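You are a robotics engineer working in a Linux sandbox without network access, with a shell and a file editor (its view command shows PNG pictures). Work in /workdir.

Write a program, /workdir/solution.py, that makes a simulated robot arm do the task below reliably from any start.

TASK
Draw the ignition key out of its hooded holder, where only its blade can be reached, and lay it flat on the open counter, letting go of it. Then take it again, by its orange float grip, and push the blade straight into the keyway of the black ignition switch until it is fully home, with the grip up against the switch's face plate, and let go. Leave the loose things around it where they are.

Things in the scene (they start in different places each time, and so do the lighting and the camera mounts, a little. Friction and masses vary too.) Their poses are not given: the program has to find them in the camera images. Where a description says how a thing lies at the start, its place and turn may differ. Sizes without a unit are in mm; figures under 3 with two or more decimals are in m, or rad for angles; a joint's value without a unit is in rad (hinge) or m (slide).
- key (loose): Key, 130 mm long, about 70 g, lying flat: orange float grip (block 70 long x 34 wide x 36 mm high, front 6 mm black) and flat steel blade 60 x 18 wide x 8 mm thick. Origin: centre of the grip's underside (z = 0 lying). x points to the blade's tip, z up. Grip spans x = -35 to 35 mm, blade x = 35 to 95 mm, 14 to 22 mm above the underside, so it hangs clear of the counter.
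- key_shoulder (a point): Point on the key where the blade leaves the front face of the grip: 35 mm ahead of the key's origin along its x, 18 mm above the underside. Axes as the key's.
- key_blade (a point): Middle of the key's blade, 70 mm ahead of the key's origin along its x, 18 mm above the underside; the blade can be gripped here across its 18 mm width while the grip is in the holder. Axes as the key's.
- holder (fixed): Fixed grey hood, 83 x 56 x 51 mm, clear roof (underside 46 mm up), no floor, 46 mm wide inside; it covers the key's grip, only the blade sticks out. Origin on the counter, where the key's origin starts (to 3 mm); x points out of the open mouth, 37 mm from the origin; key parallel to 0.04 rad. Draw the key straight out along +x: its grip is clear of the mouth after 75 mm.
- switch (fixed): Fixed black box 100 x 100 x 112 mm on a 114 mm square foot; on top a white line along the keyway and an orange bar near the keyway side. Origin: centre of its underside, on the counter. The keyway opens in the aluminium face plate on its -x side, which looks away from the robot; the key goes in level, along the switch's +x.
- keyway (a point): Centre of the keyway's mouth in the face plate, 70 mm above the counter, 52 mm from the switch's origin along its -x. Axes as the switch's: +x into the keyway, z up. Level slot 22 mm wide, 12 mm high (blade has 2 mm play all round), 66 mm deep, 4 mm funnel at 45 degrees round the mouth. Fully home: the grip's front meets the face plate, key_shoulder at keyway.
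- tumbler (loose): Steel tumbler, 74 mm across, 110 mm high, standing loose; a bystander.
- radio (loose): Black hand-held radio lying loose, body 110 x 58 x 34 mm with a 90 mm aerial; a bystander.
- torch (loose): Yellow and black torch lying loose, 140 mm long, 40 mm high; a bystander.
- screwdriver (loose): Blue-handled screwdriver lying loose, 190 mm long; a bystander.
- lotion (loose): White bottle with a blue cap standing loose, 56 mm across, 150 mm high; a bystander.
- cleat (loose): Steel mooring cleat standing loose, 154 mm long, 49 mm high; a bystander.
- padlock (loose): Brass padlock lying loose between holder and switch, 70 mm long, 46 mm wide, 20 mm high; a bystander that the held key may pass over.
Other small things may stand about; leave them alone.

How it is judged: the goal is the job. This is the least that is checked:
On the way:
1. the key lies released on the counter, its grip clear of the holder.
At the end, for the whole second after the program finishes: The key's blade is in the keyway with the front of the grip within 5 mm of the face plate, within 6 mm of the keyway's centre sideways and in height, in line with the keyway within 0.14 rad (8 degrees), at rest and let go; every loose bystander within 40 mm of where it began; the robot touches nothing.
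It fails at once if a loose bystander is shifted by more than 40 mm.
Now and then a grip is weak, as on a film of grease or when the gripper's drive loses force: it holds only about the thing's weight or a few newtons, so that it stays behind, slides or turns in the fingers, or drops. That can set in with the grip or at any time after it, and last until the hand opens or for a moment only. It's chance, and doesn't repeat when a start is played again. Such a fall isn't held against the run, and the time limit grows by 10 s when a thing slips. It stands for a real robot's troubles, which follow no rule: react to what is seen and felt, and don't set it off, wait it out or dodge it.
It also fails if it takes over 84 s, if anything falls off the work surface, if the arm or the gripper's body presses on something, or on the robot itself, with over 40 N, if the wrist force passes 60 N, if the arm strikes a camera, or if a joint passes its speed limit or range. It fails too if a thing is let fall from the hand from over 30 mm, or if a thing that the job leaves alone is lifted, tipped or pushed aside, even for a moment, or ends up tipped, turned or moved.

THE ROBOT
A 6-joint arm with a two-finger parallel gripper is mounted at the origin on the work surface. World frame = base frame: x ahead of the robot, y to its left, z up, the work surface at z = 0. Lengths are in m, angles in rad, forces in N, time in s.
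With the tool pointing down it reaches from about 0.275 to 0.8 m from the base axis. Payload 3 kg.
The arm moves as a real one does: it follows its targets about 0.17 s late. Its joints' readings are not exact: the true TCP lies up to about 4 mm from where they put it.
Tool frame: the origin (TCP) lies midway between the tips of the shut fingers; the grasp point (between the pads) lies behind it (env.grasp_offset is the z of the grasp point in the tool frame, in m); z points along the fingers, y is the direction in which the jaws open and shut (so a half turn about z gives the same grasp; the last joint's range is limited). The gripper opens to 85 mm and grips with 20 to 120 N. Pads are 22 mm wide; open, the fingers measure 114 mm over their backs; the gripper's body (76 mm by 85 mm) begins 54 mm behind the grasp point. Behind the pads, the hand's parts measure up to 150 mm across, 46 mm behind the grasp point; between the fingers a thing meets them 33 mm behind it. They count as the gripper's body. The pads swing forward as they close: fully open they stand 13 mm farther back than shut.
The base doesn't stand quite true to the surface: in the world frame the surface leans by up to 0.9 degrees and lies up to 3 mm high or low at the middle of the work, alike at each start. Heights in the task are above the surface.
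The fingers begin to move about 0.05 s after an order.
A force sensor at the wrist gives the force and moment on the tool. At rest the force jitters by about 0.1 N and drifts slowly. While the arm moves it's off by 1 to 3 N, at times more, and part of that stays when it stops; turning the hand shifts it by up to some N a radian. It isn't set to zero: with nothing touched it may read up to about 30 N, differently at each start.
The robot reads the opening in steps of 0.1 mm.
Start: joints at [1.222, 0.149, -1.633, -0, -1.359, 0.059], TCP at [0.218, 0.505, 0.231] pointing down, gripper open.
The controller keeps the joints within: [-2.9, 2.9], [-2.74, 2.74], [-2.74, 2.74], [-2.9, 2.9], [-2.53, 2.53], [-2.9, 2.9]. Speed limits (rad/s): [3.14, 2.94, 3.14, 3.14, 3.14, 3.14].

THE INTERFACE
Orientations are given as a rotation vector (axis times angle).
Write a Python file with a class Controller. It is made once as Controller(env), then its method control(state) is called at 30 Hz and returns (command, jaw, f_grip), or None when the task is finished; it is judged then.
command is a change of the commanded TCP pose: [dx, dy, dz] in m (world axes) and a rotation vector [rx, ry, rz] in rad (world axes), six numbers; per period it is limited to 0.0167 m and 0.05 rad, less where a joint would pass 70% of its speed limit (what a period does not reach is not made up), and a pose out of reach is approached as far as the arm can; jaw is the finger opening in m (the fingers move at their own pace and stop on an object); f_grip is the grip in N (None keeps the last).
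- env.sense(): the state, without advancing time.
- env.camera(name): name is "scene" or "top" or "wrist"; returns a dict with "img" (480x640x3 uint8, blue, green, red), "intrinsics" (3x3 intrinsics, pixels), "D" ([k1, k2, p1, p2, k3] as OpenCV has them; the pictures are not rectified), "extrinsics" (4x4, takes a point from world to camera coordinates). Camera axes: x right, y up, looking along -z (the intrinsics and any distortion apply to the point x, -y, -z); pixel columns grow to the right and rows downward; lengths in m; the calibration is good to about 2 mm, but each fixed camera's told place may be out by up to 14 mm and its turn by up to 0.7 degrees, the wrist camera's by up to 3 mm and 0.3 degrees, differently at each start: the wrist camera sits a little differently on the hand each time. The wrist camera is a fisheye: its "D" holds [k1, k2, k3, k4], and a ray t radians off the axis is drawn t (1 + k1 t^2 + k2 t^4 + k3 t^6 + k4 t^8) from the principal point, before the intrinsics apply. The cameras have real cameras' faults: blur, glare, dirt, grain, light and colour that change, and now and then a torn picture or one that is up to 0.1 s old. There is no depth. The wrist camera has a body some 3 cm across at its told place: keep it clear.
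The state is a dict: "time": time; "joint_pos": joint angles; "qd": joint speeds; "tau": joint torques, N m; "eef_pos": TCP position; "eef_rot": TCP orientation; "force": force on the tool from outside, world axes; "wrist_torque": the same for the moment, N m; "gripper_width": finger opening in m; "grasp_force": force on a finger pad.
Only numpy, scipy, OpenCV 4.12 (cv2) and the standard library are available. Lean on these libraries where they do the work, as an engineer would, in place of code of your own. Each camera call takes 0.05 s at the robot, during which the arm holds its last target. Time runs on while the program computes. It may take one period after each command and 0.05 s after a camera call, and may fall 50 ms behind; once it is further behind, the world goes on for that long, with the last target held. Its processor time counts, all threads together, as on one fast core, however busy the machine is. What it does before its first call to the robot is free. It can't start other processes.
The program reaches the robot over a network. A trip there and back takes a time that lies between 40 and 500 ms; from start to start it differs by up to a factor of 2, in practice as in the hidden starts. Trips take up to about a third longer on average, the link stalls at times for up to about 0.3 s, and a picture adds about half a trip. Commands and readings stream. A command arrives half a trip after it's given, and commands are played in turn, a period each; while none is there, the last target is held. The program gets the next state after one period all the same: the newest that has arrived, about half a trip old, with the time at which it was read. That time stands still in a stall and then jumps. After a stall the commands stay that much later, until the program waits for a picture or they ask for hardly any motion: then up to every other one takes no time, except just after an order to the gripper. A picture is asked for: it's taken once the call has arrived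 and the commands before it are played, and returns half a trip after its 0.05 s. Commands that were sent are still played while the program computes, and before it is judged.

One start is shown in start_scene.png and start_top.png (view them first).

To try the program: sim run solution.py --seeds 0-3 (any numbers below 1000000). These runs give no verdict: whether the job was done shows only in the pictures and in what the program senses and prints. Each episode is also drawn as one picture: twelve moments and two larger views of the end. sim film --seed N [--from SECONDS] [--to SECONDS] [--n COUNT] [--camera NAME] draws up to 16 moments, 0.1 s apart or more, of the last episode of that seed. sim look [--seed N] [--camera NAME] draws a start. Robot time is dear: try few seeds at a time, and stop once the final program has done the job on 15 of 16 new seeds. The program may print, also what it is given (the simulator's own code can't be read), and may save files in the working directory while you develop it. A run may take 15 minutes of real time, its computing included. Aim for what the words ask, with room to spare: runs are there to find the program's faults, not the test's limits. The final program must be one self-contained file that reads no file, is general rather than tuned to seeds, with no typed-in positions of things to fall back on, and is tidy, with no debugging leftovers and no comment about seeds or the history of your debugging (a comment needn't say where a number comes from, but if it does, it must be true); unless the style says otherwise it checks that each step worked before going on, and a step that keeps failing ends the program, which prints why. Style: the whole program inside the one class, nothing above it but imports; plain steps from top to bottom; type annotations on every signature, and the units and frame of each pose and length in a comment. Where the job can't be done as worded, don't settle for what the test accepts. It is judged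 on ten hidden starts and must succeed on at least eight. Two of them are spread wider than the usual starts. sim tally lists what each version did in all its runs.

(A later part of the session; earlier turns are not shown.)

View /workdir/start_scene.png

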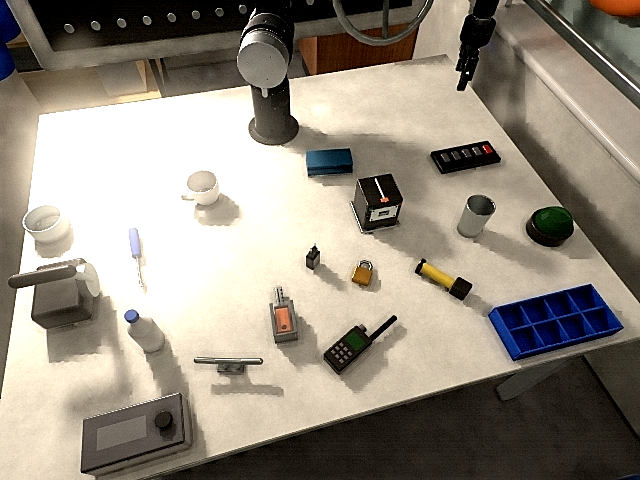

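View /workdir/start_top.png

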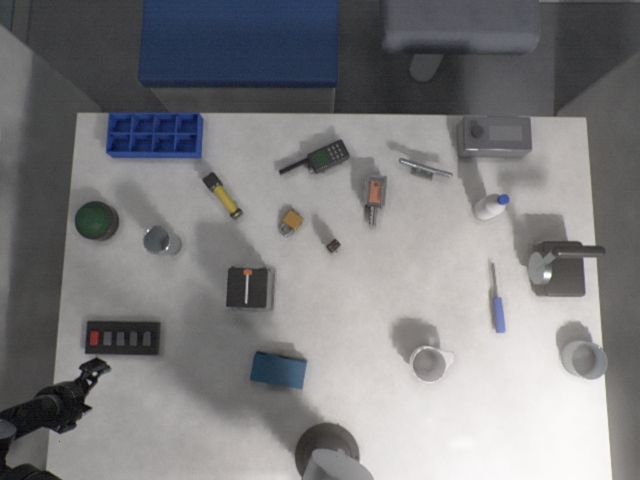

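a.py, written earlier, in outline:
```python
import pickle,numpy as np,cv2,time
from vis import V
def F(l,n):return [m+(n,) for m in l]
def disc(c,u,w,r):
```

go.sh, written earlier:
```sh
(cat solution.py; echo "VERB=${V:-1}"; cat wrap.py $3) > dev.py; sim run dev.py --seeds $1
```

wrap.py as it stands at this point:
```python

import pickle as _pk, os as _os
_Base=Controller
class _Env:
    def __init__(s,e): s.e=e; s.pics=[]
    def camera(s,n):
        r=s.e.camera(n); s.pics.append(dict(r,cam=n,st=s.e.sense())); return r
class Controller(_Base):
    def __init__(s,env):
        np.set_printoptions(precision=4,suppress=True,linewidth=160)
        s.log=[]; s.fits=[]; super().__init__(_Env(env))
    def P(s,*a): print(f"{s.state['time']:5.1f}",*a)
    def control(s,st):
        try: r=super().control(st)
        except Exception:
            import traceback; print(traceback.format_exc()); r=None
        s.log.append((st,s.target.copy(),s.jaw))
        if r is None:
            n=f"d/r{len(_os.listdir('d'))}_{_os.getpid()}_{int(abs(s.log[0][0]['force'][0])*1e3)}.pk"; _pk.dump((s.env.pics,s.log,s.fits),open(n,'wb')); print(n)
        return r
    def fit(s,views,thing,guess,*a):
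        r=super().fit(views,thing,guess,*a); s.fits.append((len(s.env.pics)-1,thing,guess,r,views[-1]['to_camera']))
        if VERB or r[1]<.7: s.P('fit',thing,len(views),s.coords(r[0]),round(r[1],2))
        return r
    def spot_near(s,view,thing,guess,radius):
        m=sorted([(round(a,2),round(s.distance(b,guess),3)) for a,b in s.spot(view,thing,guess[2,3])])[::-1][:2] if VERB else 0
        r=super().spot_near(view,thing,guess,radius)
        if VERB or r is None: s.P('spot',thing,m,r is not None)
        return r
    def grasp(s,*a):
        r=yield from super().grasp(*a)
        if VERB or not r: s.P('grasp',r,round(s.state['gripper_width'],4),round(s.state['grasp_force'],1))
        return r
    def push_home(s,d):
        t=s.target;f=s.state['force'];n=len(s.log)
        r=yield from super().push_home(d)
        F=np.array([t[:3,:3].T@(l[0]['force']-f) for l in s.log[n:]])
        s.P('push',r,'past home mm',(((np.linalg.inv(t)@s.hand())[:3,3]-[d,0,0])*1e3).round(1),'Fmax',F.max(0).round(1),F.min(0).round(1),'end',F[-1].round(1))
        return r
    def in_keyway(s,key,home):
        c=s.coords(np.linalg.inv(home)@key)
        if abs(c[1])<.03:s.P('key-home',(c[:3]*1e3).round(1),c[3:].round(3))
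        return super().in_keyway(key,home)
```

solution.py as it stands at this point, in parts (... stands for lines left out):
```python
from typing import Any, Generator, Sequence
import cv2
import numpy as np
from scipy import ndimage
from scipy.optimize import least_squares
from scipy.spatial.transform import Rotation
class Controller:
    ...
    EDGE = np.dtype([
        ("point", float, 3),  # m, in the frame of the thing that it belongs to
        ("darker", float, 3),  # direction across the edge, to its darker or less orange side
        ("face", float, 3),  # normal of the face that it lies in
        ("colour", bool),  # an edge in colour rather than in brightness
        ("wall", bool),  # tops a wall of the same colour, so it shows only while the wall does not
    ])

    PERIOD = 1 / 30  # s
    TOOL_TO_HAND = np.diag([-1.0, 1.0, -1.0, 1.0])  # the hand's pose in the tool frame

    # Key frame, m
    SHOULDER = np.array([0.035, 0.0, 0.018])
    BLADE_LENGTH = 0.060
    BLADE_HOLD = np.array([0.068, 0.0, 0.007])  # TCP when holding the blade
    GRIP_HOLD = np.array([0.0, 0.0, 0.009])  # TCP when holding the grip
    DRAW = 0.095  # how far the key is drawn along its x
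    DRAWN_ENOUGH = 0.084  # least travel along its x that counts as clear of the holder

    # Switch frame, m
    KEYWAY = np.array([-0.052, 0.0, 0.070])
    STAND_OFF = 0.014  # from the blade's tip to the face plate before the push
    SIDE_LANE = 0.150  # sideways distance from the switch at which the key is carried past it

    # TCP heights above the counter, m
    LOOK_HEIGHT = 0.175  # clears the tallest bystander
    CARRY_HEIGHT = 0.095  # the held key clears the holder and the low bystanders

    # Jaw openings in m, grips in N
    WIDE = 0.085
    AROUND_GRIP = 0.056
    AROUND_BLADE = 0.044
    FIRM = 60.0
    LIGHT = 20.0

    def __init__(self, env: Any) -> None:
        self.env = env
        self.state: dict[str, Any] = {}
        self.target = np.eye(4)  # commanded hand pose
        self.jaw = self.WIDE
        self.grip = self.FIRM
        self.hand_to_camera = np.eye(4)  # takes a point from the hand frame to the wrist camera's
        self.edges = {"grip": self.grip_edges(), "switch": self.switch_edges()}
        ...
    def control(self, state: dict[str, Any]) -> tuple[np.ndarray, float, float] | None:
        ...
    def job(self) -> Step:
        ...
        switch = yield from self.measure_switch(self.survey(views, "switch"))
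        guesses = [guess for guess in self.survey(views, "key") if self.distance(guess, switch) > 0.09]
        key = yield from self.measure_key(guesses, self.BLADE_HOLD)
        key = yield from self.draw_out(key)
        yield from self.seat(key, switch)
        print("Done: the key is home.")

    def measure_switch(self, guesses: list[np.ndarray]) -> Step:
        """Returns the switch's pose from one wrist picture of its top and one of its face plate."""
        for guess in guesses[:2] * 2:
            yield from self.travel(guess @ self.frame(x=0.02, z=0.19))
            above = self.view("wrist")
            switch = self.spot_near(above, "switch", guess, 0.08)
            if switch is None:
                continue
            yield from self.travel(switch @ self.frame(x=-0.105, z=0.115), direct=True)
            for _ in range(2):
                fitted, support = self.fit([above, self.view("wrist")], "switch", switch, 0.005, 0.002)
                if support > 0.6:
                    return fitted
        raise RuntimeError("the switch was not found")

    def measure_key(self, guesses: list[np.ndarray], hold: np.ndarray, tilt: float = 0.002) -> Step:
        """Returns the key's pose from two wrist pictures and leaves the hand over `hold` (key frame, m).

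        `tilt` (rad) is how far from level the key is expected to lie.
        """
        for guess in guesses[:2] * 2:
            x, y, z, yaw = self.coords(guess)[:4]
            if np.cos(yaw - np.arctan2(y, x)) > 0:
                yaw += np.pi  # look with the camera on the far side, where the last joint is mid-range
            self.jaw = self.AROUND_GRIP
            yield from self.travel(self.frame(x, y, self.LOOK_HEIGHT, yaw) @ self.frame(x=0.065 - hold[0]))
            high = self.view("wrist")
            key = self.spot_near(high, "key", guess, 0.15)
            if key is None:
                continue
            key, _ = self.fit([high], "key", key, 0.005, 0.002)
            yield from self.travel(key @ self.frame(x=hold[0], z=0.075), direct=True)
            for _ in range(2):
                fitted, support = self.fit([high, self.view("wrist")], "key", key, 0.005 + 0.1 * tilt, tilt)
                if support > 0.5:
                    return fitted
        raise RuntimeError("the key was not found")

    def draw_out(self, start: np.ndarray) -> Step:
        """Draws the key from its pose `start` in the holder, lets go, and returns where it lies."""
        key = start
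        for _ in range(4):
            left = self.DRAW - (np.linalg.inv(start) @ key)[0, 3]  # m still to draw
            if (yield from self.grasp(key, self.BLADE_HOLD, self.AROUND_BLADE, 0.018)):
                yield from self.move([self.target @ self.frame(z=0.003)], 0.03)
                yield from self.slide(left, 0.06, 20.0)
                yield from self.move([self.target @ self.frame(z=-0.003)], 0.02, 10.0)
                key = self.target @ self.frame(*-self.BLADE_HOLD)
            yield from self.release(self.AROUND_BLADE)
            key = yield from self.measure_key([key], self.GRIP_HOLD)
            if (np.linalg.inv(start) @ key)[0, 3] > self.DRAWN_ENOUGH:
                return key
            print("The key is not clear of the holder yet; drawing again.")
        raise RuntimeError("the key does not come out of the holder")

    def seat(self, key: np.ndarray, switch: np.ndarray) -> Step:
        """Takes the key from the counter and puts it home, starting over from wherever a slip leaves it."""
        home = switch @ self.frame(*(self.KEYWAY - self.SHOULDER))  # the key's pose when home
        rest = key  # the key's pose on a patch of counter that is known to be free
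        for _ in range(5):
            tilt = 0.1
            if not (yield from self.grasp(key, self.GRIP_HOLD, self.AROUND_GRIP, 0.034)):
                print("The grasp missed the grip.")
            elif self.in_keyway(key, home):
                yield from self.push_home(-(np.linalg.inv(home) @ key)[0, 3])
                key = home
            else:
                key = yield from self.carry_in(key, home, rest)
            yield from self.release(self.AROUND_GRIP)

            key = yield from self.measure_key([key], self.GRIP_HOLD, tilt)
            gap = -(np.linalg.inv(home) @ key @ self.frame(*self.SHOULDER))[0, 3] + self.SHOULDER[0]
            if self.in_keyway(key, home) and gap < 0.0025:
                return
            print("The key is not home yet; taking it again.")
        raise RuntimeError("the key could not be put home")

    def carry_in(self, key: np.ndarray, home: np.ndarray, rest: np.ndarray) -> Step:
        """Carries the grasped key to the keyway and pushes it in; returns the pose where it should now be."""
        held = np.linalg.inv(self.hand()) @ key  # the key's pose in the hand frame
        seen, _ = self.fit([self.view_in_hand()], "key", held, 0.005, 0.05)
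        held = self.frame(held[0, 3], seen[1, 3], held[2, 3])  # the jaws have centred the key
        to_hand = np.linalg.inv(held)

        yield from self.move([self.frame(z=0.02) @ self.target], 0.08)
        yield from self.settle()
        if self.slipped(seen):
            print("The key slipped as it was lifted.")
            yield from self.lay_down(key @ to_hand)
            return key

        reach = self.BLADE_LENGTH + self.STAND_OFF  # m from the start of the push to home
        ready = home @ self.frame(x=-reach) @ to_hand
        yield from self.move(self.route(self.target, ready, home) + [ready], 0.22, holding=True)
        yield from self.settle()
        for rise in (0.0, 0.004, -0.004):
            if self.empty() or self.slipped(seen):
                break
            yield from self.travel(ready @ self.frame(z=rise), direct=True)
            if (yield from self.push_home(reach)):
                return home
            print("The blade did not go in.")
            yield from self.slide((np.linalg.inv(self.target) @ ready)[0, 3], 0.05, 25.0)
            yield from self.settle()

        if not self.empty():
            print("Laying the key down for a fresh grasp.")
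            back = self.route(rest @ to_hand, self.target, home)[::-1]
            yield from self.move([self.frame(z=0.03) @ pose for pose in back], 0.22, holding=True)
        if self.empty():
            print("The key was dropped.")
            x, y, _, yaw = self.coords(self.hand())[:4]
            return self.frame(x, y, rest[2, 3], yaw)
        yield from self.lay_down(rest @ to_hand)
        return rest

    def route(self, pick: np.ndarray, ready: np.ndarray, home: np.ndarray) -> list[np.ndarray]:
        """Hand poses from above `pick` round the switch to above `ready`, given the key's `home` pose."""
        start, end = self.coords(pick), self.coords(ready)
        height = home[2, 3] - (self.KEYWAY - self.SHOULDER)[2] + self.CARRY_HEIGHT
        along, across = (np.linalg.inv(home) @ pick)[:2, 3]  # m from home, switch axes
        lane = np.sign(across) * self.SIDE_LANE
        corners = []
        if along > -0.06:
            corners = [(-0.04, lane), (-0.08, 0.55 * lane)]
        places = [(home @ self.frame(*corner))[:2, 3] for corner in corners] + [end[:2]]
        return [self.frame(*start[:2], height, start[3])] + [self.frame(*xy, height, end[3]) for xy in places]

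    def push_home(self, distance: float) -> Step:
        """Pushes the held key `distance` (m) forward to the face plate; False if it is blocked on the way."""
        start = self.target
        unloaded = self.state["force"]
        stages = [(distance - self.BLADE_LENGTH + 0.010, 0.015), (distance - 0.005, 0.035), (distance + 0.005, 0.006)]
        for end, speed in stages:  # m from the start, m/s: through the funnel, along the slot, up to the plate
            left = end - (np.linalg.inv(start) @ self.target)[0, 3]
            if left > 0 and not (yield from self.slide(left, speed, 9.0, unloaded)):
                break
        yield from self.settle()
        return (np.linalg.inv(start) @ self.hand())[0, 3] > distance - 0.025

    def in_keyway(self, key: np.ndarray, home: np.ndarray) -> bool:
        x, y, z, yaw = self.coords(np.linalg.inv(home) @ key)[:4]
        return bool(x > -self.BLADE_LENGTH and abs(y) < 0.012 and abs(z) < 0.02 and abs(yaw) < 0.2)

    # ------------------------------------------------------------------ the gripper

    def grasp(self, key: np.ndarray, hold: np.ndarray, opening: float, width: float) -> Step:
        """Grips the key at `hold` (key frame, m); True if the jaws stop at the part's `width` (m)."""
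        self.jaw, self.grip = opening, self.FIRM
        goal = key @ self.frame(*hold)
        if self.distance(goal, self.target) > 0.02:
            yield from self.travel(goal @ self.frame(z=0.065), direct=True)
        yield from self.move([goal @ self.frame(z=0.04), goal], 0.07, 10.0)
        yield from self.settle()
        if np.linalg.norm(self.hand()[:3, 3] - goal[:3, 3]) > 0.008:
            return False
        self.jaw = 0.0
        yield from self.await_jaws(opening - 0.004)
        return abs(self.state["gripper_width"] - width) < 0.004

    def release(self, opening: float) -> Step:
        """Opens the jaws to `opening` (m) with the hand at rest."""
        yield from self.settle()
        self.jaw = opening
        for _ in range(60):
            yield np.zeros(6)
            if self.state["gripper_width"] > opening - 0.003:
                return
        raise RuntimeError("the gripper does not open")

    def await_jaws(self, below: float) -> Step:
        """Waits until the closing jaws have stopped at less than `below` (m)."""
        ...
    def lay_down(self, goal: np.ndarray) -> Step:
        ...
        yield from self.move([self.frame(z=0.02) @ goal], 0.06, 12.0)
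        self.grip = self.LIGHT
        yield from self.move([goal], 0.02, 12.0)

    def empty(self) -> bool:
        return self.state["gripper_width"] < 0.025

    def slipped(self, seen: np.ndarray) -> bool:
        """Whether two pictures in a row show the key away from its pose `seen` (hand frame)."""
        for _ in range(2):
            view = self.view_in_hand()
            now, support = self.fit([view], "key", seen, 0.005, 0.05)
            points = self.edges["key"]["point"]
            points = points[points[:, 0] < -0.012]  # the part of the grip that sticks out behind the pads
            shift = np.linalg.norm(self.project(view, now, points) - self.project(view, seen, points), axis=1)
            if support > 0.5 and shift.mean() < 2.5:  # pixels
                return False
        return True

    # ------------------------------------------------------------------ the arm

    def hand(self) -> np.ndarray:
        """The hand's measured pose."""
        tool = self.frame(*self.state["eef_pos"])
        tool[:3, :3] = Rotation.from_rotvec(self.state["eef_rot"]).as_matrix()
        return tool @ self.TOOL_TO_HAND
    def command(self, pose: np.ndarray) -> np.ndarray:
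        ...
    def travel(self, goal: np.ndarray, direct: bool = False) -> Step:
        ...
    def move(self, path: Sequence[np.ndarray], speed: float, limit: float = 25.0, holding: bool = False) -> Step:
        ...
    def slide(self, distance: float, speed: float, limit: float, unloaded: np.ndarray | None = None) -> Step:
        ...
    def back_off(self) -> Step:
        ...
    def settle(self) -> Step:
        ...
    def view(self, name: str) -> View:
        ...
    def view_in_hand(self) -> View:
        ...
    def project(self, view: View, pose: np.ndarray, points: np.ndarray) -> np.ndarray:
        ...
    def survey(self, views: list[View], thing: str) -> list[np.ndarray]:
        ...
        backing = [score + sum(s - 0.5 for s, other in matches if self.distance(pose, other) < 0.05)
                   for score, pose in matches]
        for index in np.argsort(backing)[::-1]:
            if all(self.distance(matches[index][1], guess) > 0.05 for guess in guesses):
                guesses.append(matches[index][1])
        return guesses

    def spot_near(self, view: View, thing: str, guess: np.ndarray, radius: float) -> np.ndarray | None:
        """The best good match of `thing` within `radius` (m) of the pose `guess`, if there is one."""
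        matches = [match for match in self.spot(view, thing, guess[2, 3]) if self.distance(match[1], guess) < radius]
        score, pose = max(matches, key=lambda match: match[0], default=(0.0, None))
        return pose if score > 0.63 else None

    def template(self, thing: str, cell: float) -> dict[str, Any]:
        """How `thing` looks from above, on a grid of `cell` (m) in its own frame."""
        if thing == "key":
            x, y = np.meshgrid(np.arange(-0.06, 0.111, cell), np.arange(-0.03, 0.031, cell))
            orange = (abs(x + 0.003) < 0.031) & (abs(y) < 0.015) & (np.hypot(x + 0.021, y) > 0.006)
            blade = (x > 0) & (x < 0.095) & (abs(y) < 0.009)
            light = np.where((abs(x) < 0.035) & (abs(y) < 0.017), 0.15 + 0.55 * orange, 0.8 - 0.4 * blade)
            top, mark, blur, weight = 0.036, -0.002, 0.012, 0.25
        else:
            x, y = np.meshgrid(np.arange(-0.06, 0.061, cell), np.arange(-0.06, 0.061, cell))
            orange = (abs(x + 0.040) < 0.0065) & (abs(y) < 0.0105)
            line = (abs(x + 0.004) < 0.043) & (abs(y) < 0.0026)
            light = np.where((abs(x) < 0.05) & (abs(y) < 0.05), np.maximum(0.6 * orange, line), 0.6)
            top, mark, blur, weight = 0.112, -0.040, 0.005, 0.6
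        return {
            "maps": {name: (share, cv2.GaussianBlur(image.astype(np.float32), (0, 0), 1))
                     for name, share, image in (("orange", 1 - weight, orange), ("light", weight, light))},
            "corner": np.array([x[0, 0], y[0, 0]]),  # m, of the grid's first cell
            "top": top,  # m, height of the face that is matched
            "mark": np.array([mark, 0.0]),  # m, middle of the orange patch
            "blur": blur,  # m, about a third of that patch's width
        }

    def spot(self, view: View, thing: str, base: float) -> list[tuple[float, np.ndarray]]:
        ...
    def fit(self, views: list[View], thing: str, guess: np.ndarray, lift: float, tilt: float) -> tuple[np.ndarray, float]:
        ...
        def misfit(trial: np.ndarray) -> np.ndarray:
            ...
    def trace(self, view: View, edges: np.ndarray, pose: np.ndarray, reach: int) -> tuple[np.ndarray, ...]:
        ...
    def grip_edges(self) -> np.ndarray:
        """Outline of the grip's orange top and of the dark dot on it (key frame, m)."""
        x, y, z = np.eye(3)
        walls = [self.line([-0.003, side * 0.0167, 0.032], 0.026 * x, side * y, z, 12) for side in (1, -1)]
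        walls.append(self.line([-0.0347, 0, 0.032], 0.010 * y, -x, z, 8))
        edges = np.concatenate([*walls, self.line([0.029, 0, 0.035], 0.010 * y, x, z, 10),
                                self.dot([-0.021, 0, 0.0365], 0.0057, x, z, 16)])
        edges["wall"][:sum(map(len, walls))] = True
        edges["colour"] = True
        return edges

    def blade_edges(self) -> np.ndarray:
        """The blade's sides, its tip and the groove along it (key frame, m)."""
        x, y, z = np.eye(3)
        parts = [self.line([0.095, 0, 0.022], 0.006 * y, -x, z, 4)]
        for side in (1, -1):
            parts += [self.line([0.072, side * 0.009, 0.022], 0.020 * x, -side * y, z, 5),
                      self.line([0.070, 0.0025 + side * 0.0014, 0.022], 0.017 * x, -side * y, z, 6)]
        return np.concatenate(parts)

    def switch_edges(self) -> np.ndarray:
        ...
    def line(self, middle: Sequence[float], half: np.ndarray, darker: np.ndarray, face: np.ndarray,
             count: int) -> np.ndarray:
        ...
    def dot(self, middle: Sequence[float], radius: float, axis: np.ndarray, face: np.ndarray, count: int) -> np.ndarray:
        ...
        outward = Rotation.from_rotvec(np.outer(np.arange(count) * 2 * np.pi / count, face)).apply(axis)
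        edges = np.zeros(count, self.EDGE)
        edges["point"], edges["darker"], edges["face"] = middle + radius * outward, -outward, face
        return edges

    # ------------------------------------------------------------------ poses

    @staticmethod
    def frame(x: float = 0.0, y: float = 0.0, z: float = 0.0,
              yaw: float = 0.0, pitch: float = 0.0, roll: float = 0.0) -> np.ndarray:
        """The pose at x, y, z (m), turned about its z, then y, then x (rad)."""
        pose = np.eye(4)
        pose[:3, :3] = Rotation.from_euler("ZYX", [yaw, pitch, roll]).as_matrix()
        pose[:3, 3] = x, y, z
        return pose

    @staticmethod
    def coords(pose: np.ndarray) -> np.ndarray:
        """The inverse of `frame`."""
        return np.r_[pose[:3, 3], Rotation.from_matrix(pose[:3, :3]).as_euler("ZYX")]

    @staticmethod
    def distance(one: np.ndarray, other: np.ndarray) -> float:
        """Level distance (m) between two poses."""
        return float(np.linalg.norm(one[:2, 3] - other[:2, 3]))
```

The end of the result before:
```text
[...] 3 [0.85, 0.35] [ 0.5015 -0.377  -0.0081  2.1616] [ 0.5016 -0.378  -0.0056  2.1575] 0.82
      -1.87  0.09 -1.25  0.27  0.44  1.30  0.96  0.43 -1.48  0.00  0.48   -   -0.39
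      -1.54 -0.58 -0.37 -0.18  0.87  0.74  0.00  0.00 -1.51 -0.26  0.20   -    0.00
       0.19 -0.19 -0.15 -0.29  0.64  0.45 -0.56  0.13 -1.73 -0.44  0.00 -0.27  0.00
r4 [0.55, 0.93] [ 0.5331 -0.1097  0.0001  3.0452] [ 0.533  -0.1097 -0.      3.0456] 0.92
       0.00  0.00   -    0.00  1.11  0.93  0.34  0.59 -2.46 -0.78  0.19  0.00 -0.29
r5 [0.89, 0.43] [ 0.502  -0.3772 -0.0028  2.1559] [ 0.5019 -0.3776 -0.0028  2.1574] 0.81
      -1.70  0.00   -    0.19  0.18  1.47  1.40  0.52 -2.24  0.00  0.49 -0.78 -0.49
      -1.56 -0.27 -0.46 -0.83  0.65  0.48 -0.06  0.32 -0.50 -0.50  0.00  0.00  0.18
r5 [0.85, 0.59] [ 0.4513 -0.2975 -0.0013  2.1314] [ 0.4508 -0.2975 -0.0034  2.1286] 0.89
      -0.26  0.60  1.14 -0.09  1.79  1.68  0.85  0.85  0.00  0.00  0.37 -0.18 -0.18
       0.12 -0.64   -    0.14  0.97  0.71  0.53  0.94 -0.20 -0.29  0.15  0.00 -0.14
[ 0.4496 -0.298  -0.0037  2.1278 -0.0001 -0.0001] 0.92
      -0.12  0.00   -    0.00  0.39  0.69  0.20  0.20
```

```bash
cd /workdir; python3 - <<'E'
s=open('solution.py').read()
def rep(a,b):
    global s
    assert s.count(a)==1,a
    s=s.replace(a,b)
rep("side * 0.0167","side * 0.0166");rep("[-0.0347, 0, 0.032]","[-0.0343, 0, 0.032]");rep("[-0.021, 0, 0.0365], 0.0057","[-0.0212, 0, 0.0365], 0.0052")
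rep("parts = [self.line([0.095, 0, 0.022], 0.006 * y, -x, z, 4)]","parts = []");rep("sides, its tip and the groove","sides and the groove");rep("0.0025 + side * 0.0014","0.0024 + side * 0.0013")
rep("0.020 * x, -side * y, z, 5)","0.020 * x, -side * y, z, 6)")
rep("STAND_OFF = 0.014","STAND_OFF = 0.018");rep("FIRM = 60.0","FIRM = 40.0")
a=s.index("    def measure_switch(");b=s.index("    # ------------------------------------------------------------------ the gripper")
s=s[:a]+'''    def measure_switch(self, guesses: list[np.ndarray]) -> Step:
        """Returns the switch's pose from one wrist picture of its top and one of its face plate."""
        for guess in guesses[:2] * 2:
            yield from self.travel(guess @ self.frame(x=0.02, z=0.19))
            above = self.view("wrist")
            switch = self.find(above, "switch", guess)
            if switch is None:
                continue
            yield from self.travel(switch @ self.frame(x=-0.105, z=0.115), direct=True)
            for _ in range(2):
                fitted, support = self.fit([above, self.view("wrist")], "switch", switch, 0.005, 0.002)
                if support > self.GOOD_FIT:
                    return fitted
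        raise RuntimeError("the switch was not found")

    def measure_key(self, guesses: list[np.ndarray], hold: np.ndarray, tilt: float = 0.002) -> Step:
        """Returns the key's pose and leaves the hand over `hold` (key frame, m).

        `tilt` (rad) is how far from level the key may lie.
        """
        for _ in range(2):
            for guess in guesses[:3]:
                key = yield from self.look_at_key(guess, hold, tilt)
                if key is not None:
                    return key
            guesses = guesses[:1] + self.survey([self.view("top"), self.view("scene")], "key")
        raise RuntimeError("the key was not found")

    def look_at_key(self, guess: np.ndarray, hold: np.ndarray, tilt: float) -> Step:
        """The key's pose from a high and a low wrist picture near the pose `guess`, or None."""
        x, y, z, yaw = self.coords(guess)[:4]
        model = "grip" if z > 0.03 else "key"  # up in the keyway the blade is hidden
        if np.cos(yaw - np.arctan2(y, x)) > 0:
            yaw += np.pi  # keeps the last joint near the middle of its range
        self.jaw = self.AROUND_GRIP
        yield from self.travel(self.frame(x, y, self.LOOK_HEIGHT, yaw) @ self.frame(x=0.06 - 0.7 * hold[0]))
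        high = self.view("wrist")
        key = self.find(high, model, guess)
        if key is None:
            return None
        yield from self.travel(key @ self.frame(x=hold[0], z=0.075), direct=True)
        for _ in range(2):
            fitted, support = self.fit([high, self.view("wrist")], model, key, 0.005 + 0.1 * tilt, tilt)
            if support > self.GOOD_FIT:
                return fitted
        return None

    def draw_out(self, start: np.ndarray) -> Step:
        """Draws the key from its pose `start` in the holder, lets go, and returns where it lies."""
        key = start
        for _ in range(4):
            left = self.DRAW - self.offset(key, start)[0]  # m still to draw
            if (yield from self.grasp(key, self.BLADE_HOLD, self.AROUND_BLADE, 0.018)):
                yield from self.move([self.target @ self.frame(z=0.004)], 0.03, 40.0)
                yield from self.settle()
                yield from self.slide(left, 0.06, 20.0)
                yield from self.move([self.target @ self.frame(z=-0.004)], 0.02, 10.0)
            drawn = self.target @ self.frame(*-self.BLADE_HOLD)
            yield from self.release(self.AROUND_BLADE)
            key = yield from self.measure_key([drawn, key], self.GRIP_HOLD)
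            if self.offset(key, start)[0] > self.DRAWN_ENOUGH:
                return key
            print("The key is not clear of the holder yet; drawing again.")
        raise RuntimeError("the key does not come out of the holder")

    def seat(self, key: np.ndarray, switch: np.ndarray) -> Step:
        """Takes the key from the counter and puts it home, starting over from wherever a slip leaves it."""
        home = switch @ self.frame(*(self.KEYWAY - self.SHOULDER))  # the key's pose when home
        rest = key  # the key's pose on a patch of counter that is known to be free
        for _ in range(5):
            if not (yield from self.grasp(key, self.GRIP_HOLD, self.AROUND_GRIP, 0.034)):
                print("The grasp missed the grip.")
            elif self.in_keyway(key, home):
                yield from self.push_home(self.gap(key, home))
                key = home
            else:
                key = yield from self.carry_in(key, home, rest)
            yield from self.release(self.AROUND_GRIP)

            fallen = self.frame(*key[:2, 3], rest[2, 3], self.coords(key)[3])
            key = yield from self.measure_key([key, fallen], self.GRIP_HOLD, 0.05)
            if self.in_keyway(key, home) and self.gap(key, home) < 0.0025:
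                return
            print("The key is not home; taking it again.")
        raise RuntimeError("the key could not be put home")

    def carry_in(self, key: np.ndarray, home: np.ndarray, rest: np.ndarray) -> Step:
        """Carries the grasped key to the keyway and pushes it in; returns the pose where it should now be."""
        pick = self.target
        held, _ = self.fit([self.view_in_hand()], "grip", np.linalg.inv(self.hand()) @ key, 0.003, 0.05)
        yield from self.move([self.frame(z=0.02) @ pick], 0.08, 40.0)
        yield from self.settle()
        tip = self.tip_in_hand(held)
        if tip is None or self.state["grasp_force"] < 0.5 * self.grip:
            print("The grip did not hold as the key was lifted.")
            yield from self.lay_down(pick)
            return key

        reach = self.BLADE_LENGTH + self.STAND_OFF  # m from the start of the push to home
        aim = home @ self.frame(*self.TIP) @ self.frame(x=-reach)  # where the blade's tip starts the push
        ready = aim @ self.frame(*-tip)
        yield from self.move([*self.route(pick, ready, home), ready], 0.22, holding=True)
        yield from self.settle()
        for rise in (0.0, 0.004, -0.004):
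            tip = self.tip_in_hand(held)
            if tip is None:
                break
            ready = aim @ self.frame(z=rise) @ self.frame(*-tip)
            yield from self.travel(ready, direct=True)
            if (yield from self.push_home(reach)):
                return home
            print("The blade did not go in.")
            yield from self.slide(self.offset(ready, self.target)[0], 0.04, 40.0)
            yield from self.settle()

        if not self.empty():
            print("Laying the key down for a fresh grasp.")
            back = self.route(rest, self.target, home)[::-1]
            yield from self.move([self.frame(z=0.03) @ pose for pose in back], 0.22, holding=True)
        if self.empty():
            print("The key was dropped.")
            x, y, _, yaw = self.coords(self.hand())[:4]
            yield from self.back_off()
            return self.frame(x, y, rest[2, 3], yaw)
        yield from self.lay_down(rest @ self.frame(*self.GRIP_HOLD))
        return rest

    def route(self, pick: np.ndarray, ready: np.ndarray, home: np.ndarray) -> list[np.ndarray]:
        """Hand poses from above `pick` round the switch to above `ready`, given the key's `home` pose."""
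        along, across = self.offset(pick, home)[:2]  # m from home, switch axes
        side = np.sign(across)
        if along < -0.04:  # already in front of the face plate
            corners = [(min(along, -0.085), across)]
        else:
            corners = [(along, across), (along, side * max(abs(across), self.SIDE_LANE)),
                       (-0.04, side * self.SIDE_LANE), (-0.085, side * 0.085)]
        places = [(home @ self.frame(*corner))[:2, 3] for corner in corners] + [ready[:2, 3]]
        yaws = [self.coords(pick if index < len(corners) / 2 else ready)[3] for index in range(len(places))]
        height = home[2, 3] - (self.KEYWAY - self.SHOULDER)[2] + self.CARRY_HEIGHT
        return [self.frame(*place, height, yaw) for place, yaw in zip(places, yaws)]

    def push_home(self, distance: float) -> Step:
        """Pushes the held key `distance` (m) forward to the face plate; False if it is blocked on the way."""
        start = self.target
        unloaded = self.state["force"]
        stages = [  # end (m from the start), speed (m/s), force that ends the push (N)
            (distance - self.BLADE_LENGTH + 0.016, 0.013, 14.0),  # through the funnel
            (distance - 0.005, 0.030, 14.0),  # along the slot
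            (distance + 0.010, 0.006, 8.0),  # up to the face plate
        ]
        for end, speed, limit in stages:
            left = end - self.offset(self.target, start)[0]
            if left > 0 and not (yield from self.slide(left, speed, limit, unloaded)):
                break
        yield from self.settle()
        return self.offset(self.hand(), start)[0] > distance - 0.03

    def gap(self, key: np.ndarray, home: np.ndarray) -> float:
        """Distance (m) from the face plate to the front of the grip."""
        shoulder = self.frame(*self.SHOULDER)
        return -float(self.offset(key @ shoulder, home @ shoulder)[0])

    def in_keyway(self, key: np.ndarray, home: np.ndarray) -> bool:
        x, y, z, yaw = self.coords(np.linalg.inv(home) @ key)[:4]
        return bool(x > -self.BLADE_LENGTH and abs(y) < 0.012 and abs(z) < 0.02 and abs(yaw) < 0.2)

'''+s[b:]
a=s.index("    def slipped(");b=s.index("    # ------------------------------------------------------------------ the arm")
s=s[:a]+'''    def tip_in_hand(self, held: np.ndarray) -> np.ndarray | None:
        """The blade's tip (hand frame, m), or None if the key has left the pose `held` (hand frame).

        The key was square to the hand when `held` was measured, so only turns since then count.
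        """
        for _ in range(0 if self.empty() else 2):
            now, support = self.fit([self.view_in_hand()], "grip", held, 0.003, 0.05)
            slip = self.coords(np.linalg.inv(held) @ now)
            if support > self.GOOD_FIT and np.linalg.norm(slip[:3]) < 0.005 and abs(slip[4]) < 0.04:
                return (self.frame(*now[:3, 3], pitch=slip[4]) @ self.frame(*self.TIP))[:3, 3]
        return None

'''+s[b:]
a=s.index("    def spot_near(");b=s.index("    def template(")
s=s[:a]+'''    def find(self, view: View, model: str, guess: np.ndarray) -> np.ndarray | None:
        """The pose near `guess` and at its height that `model` fits best in a wrist view, if any fits well."""
        matches = self.spot(view, "switch" if model == "switch" else "key", guess[2, 3])
        starts = [pose for score, pose in matches if score > 0.5 and self.distance(pose, guess) < 0.2]
        if model != "switch":  # the grip's outline alone is the same either way round
            starts += [pose @ self.frame(x=-0.005, yaw=np.pi) for pose in starts]
        fits = [self.fit([view], model, pose, 0.003, 0.002) for pose in starts]
        fits = [(support + 0.05 * pose[:3, 0] @ guess[:3, 0], pose) for pose, support in fits if support > self.GOOD_FIT]
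        return max(fits, key=lambda fit: fit[0], default=(0.0, None))[1]

'''+s[b:]
rep("    BLADE_LENGTH = 0.060\n","    TIP = np.array([0.095, 0.0, 0.018])\n    BLADE_LENGTH = 0.060\n")
rep("    LIGHT = 20.0\n","    LIGHT = 20.0\n\n    GOOD_FIT = 0.6  # least share of a model's edge points that must agree with the pictures\n")
rep('''    @staticmethod
    def distance(''','''    @staticmethod
    def offset(pose: np.ndarray, reference: np.ndarray) -> np.ndarray:
        """Position (m) of `pose` in the frame of `reference`."""
        return (np.linalg.inv(reference) @ pose)[:3, 3]

    @staticmethod
    def distance(''')
open('solution.py','w').write(s)
s=open('wrap.py').read()
a=s.index("    def spot_near");b=s.index("    def grasp")
s=s[:a]+'''    def find(s,*a):
        s.q=[];r=super().find(*a);q=s.q;s.q=None
        if VERB or r is None or max(q)<.8: s.P('find',a[1],q,None if r is None else s.coords(r)[:4])
        return r
'''+s[b:]
s=s.replace("        if VERB or r[1]<.7: s.P('fit'","        if getattr(s,'q',None) is not None: s.q.append(round(r[1],2))\n        elif VERB or r[1]<.75: s.P('fit'")
s=s.replace("        if r is None:\n            n=","""        w=s.jaw==0 and .01<st['gripper_width'] and getattr(s,'pf',0)>25 and st['grasp_force']<15
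        if w: s.P('WEAK',round(st['grasp_force'],1),round(st['gripper_width'],4))
        s.pf=st['grasp_force']
        if r is None:\n            n=""")
open('wrap.py','w').write(s)
E
python3 - <<'E'
import pickle,cv2,numpy as np,glob
P=pickle.load(open(glob.glob('/workdir/d/p1_1.pk')[0],'rb'))[0]
P=pickle.load(open(glob.glob('/workdir/d/r5_*')[0],'rb'))[0]
import sys;sys.path.insert(0,'/workdir')
from solution import Controller
class E:
    def camera(s,n):return s.r
e=E();c=Controller(e);o=[]
for r in P[1:3]:
    e.r=r;c.state=r['st'];v=c.view(r['cam']);im=cv2.resize(r['img'],None,fx=8,fy=8,interpolation=cv2.INTER_CUBIC)
    uv=c.project(v,np.eye(4),np.array([[.59,-.01,z] for z in np.arange(0,.11,.02)]))*8
    for q in uv:cv2.circle(im,tuple(q.astype(int)),3,(0,255,0),-1)
    x,y=uv[2].astype(int);o.append(im[y-250:y+250,x-250:x+250])
cv2.imwrite('/workdir/m2.png',np.hstack(o))
E
sh go.sh 1-3
```

View /workdir/m2.png

```text
seed 1: ran (42.05 s, 1.82 s of it while the program computed)
  peaks (forces smoothed over 0.04 s; joint_speed as a share of its limit): {'wrist_N': 17.17, 'joint_speed': 0.25}
  printed:
      4.0 find switch [1.0] [ 0.5369  0.0539 -0.0004 -3.1171]
      6.3 fit switch 2 [ 0.5369  0.0537 -0.001  -3.1247  0.0002  0.001 ] 1.0
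      9.0 find key [0.94, 0.52] [ 0.5332 -0.1097  0.0005  3.0464]
     11.1 fit key 2 [ 0.5329 -0.1102 -0.0007  3.0462 -0.0002 -0.0001] 0.94
     13.9 grasp True 0.0167 44.4
     19.5 find key [0.89, 0.51] [ 0.4376 -0.0996  0.0004  3.0209]
     21.7 fit key 2 [ 0.4378 -0.1003 -0.0021  3.0163 -0.0003 -0.    ] 0.92
     24.4 grasp True 0.0334 42.8
     24.4 fit grip 1 [ 0.0014 -0.0015 -0.0103 -0.0035 -0.0334  0.0024] 0.92
     25.9 fit grip 1 [ 0.0018 -0.0019 -0.01   -0.0039 -0.0439 -0.0063] 0.94
     29.2 fit grip 1 [ 0.0015 -0.0013 -0.0095  0.0064 -0.0459  0.0054] 0.94
     36.1 push True past home mm [ 1.  -0.5  2.7] Fmax [0.7 0.6 6.7] [-12.5  -0.5  -2. ] end [-12.5  -0.   -2. ]
     38.2 find grip [0.81, 0.71] [ 0.6263  0.0573  0.0489 -3.1361]
     40.2 fit grip 2 [ 0.6239  0.0565  0.0479 -3.1116 -0.0889 -0.0015] 0.88
     40.2 key-home [-0.1 -1.4 -3.1] [ 0.013 -0.089 -0.003]
    Done: the key is home.
    d/r8_10254_1085.pk
seed 2: ran (44.61 s, 1.77 s of it while the program computed)
  peaks (forces smoothed over 0.04 s; joint_speed as a share of its limit): {'wrist_N': 19.65, 'joint_speed': 0.21}
  printed:
      3.8 find switch [1.0] [ 0.4361  0.2969 -0.0021  2.9295]
      5.8 fit switch 2 [ 0.4363  0.2969 -0.0038  2.9309  0.0004 -0.0001] 1.0
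      9.9 find key [0.85, 0.38] [ 0.5022 -0.3769 -0.0033  2.1618]
     11.7 fit key 2 [ 0.5021 -0.3777 -0.003   2.161   0.     -0.    ] 0.83
     15.0 grasp True 0.0168 43.5
     21.2 find key [0.96, 0.64] [ 0.4493 -0.2983 -0.0011  2.1636]
     23.4 fit key 2 [ 0.4488 -0.2984 -0.0029  2.1595  0.     -0.0001] 0.97
     26.0 grasp True 0.0334 43.0
     26.0 fit grip 1 [ 0.0009  0.0015 -0.01   -0.0025 -0.0096  0.0138] 0.89
     27.4 fit grip 1 [ 0.0007  0.0017 -0.0101 -0.0057 -0.0018  0.0227] 0.92
     32.0 fit grip 1 [ 0.0001  0.0011 -0.0091 -0.0049 -0.0005  0.0051] 0.86
     39.1 push True past home mm [-0.8 -0.8  1.5] Fmax [0.5 1.  0.7] [-14.3  -0.5  -1.6] end [-14.3   1.   -1.6]
     41.1 find grip [0.9, 0.72] [0.5244 0.2789 0.0442 2.9204]
     42.9 fit grip 2 [ 0.5221  0.2793  0.0425  2.9292 -0.0835 -0.0004] 0.95
     42.9 key-home [-0.7 -0.7 -5.7] [-0.002 -0.084 -0.   ]
    Done: the key is home.
    d/r7_10255_281.pk
seed 3: ran (40.28 s, 2.28 s of it while the program computed)
  peaks (forces smoothed over 0.04 s; joint_speed as a share of its limit): {'wrist_N': 17.99, 'joint_speed': 0.22}
  printed:
      3.7 find switch [1.0] [ 0.53    0.0861  0.0006 -3.1305]
      5.8 fit switch 2 [ 0.5302  0.086   0.0002 -3.1352  0.0003  0.0006] 1.0
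      8.9 find key [0.97, 0.54] [ 0.5621 -0.2826 -0.0002  2.2486]
     10.9 fit key 2 [ 0.5619 -0.283  -0.0001  2.2478 -0.     -0.0001] 0.85
     13.4 grasp True 0.0167 44.3
     19.0 find key [0.94, 0.53] [ 0.5022 -0.2093  0.002   2.2305]
     21.3 fit key 2 [ 0.502  -0.2099  0.0004  2.2313 -0.0001 -0.0001] 0.94
     23.8 grasp True 0.0334 43.0
     23.8 fit grip 1 [-0.0006  0.001  -0.0105  0.0073  0.0102  0.0031] 0.94
     25.1 fit grip 1 [-0.0008  0.0011 -0.0105  0.0067  0.0136  0.0078] 0.91
     28.2 fit grip 1 [-0.0005  0.0014 -0.0094  0.0156 -0.0011  0.0095] 0.85
     34.7 push True past home mm [-1.  -0.2  1.6] Fmax [0.4 0.7 2.4] [-13.3  -0.7  -2.7] end [-11.8   0.3  -2.3]
     36.7 find grip [0.9, 0.72] [ 0.6193  0.0884  0.0506 -3.136 ]
     38.6 fit grip 2 [ 0.6171  0.0873  0.0483 -3.1254 -0.0877  0.0275] 0.94
     38.6 key-home [ 0.  -0.7 -3.9] [ 0.01  -0.088  0.027]
    Done: the key is home.
    d/r6_10257_3425.pk
seed 1 drawn, picture: /workdir/pics/film_9_1.png
seed 2 drawn, picture: /workdir/pics/film_9_2.png
seed 3 drawn, picture: /workdir/pics/film_9_3.png
3 run
```

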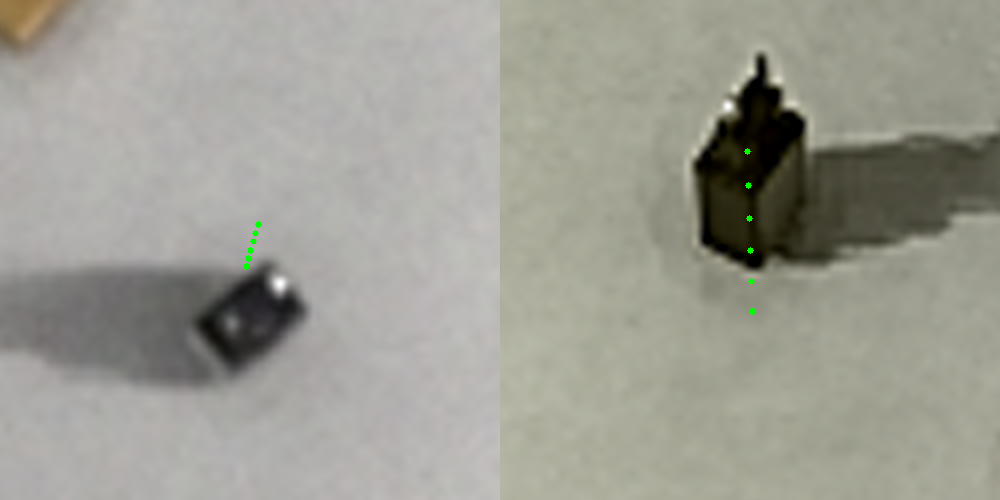

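```bash
cd /workdir; for s in 0 4 5 7 8 9 10 13 14 15 16 17; do p=$(sim look --seed $s --camera scene | awk '{print $2}'); mv $p L/s$s.png; done; python3 - <<'E'
import cv2,numpy as np
o=[cv2.resize(cv2.imread(f'/workdir/L/s{s}.png')[205:295,275:365],None,fx=5,fy=5,interpolation=cv2.INTER_CUBIC) for s in (0,4,5,7,8,9,10,13,14,15,16,17)]
cv2.imwrite('/workdir/m2.png',np.vstack([np.hstack(o[i:i+4]) for i in (0,4,8)]))
E
sim film --seed 2 --from 27.5 --to 32 --n 16 --camera wrist
```

View /workdir/m2.png

```text
picture: /workdir/pics/part_0_2.png
```

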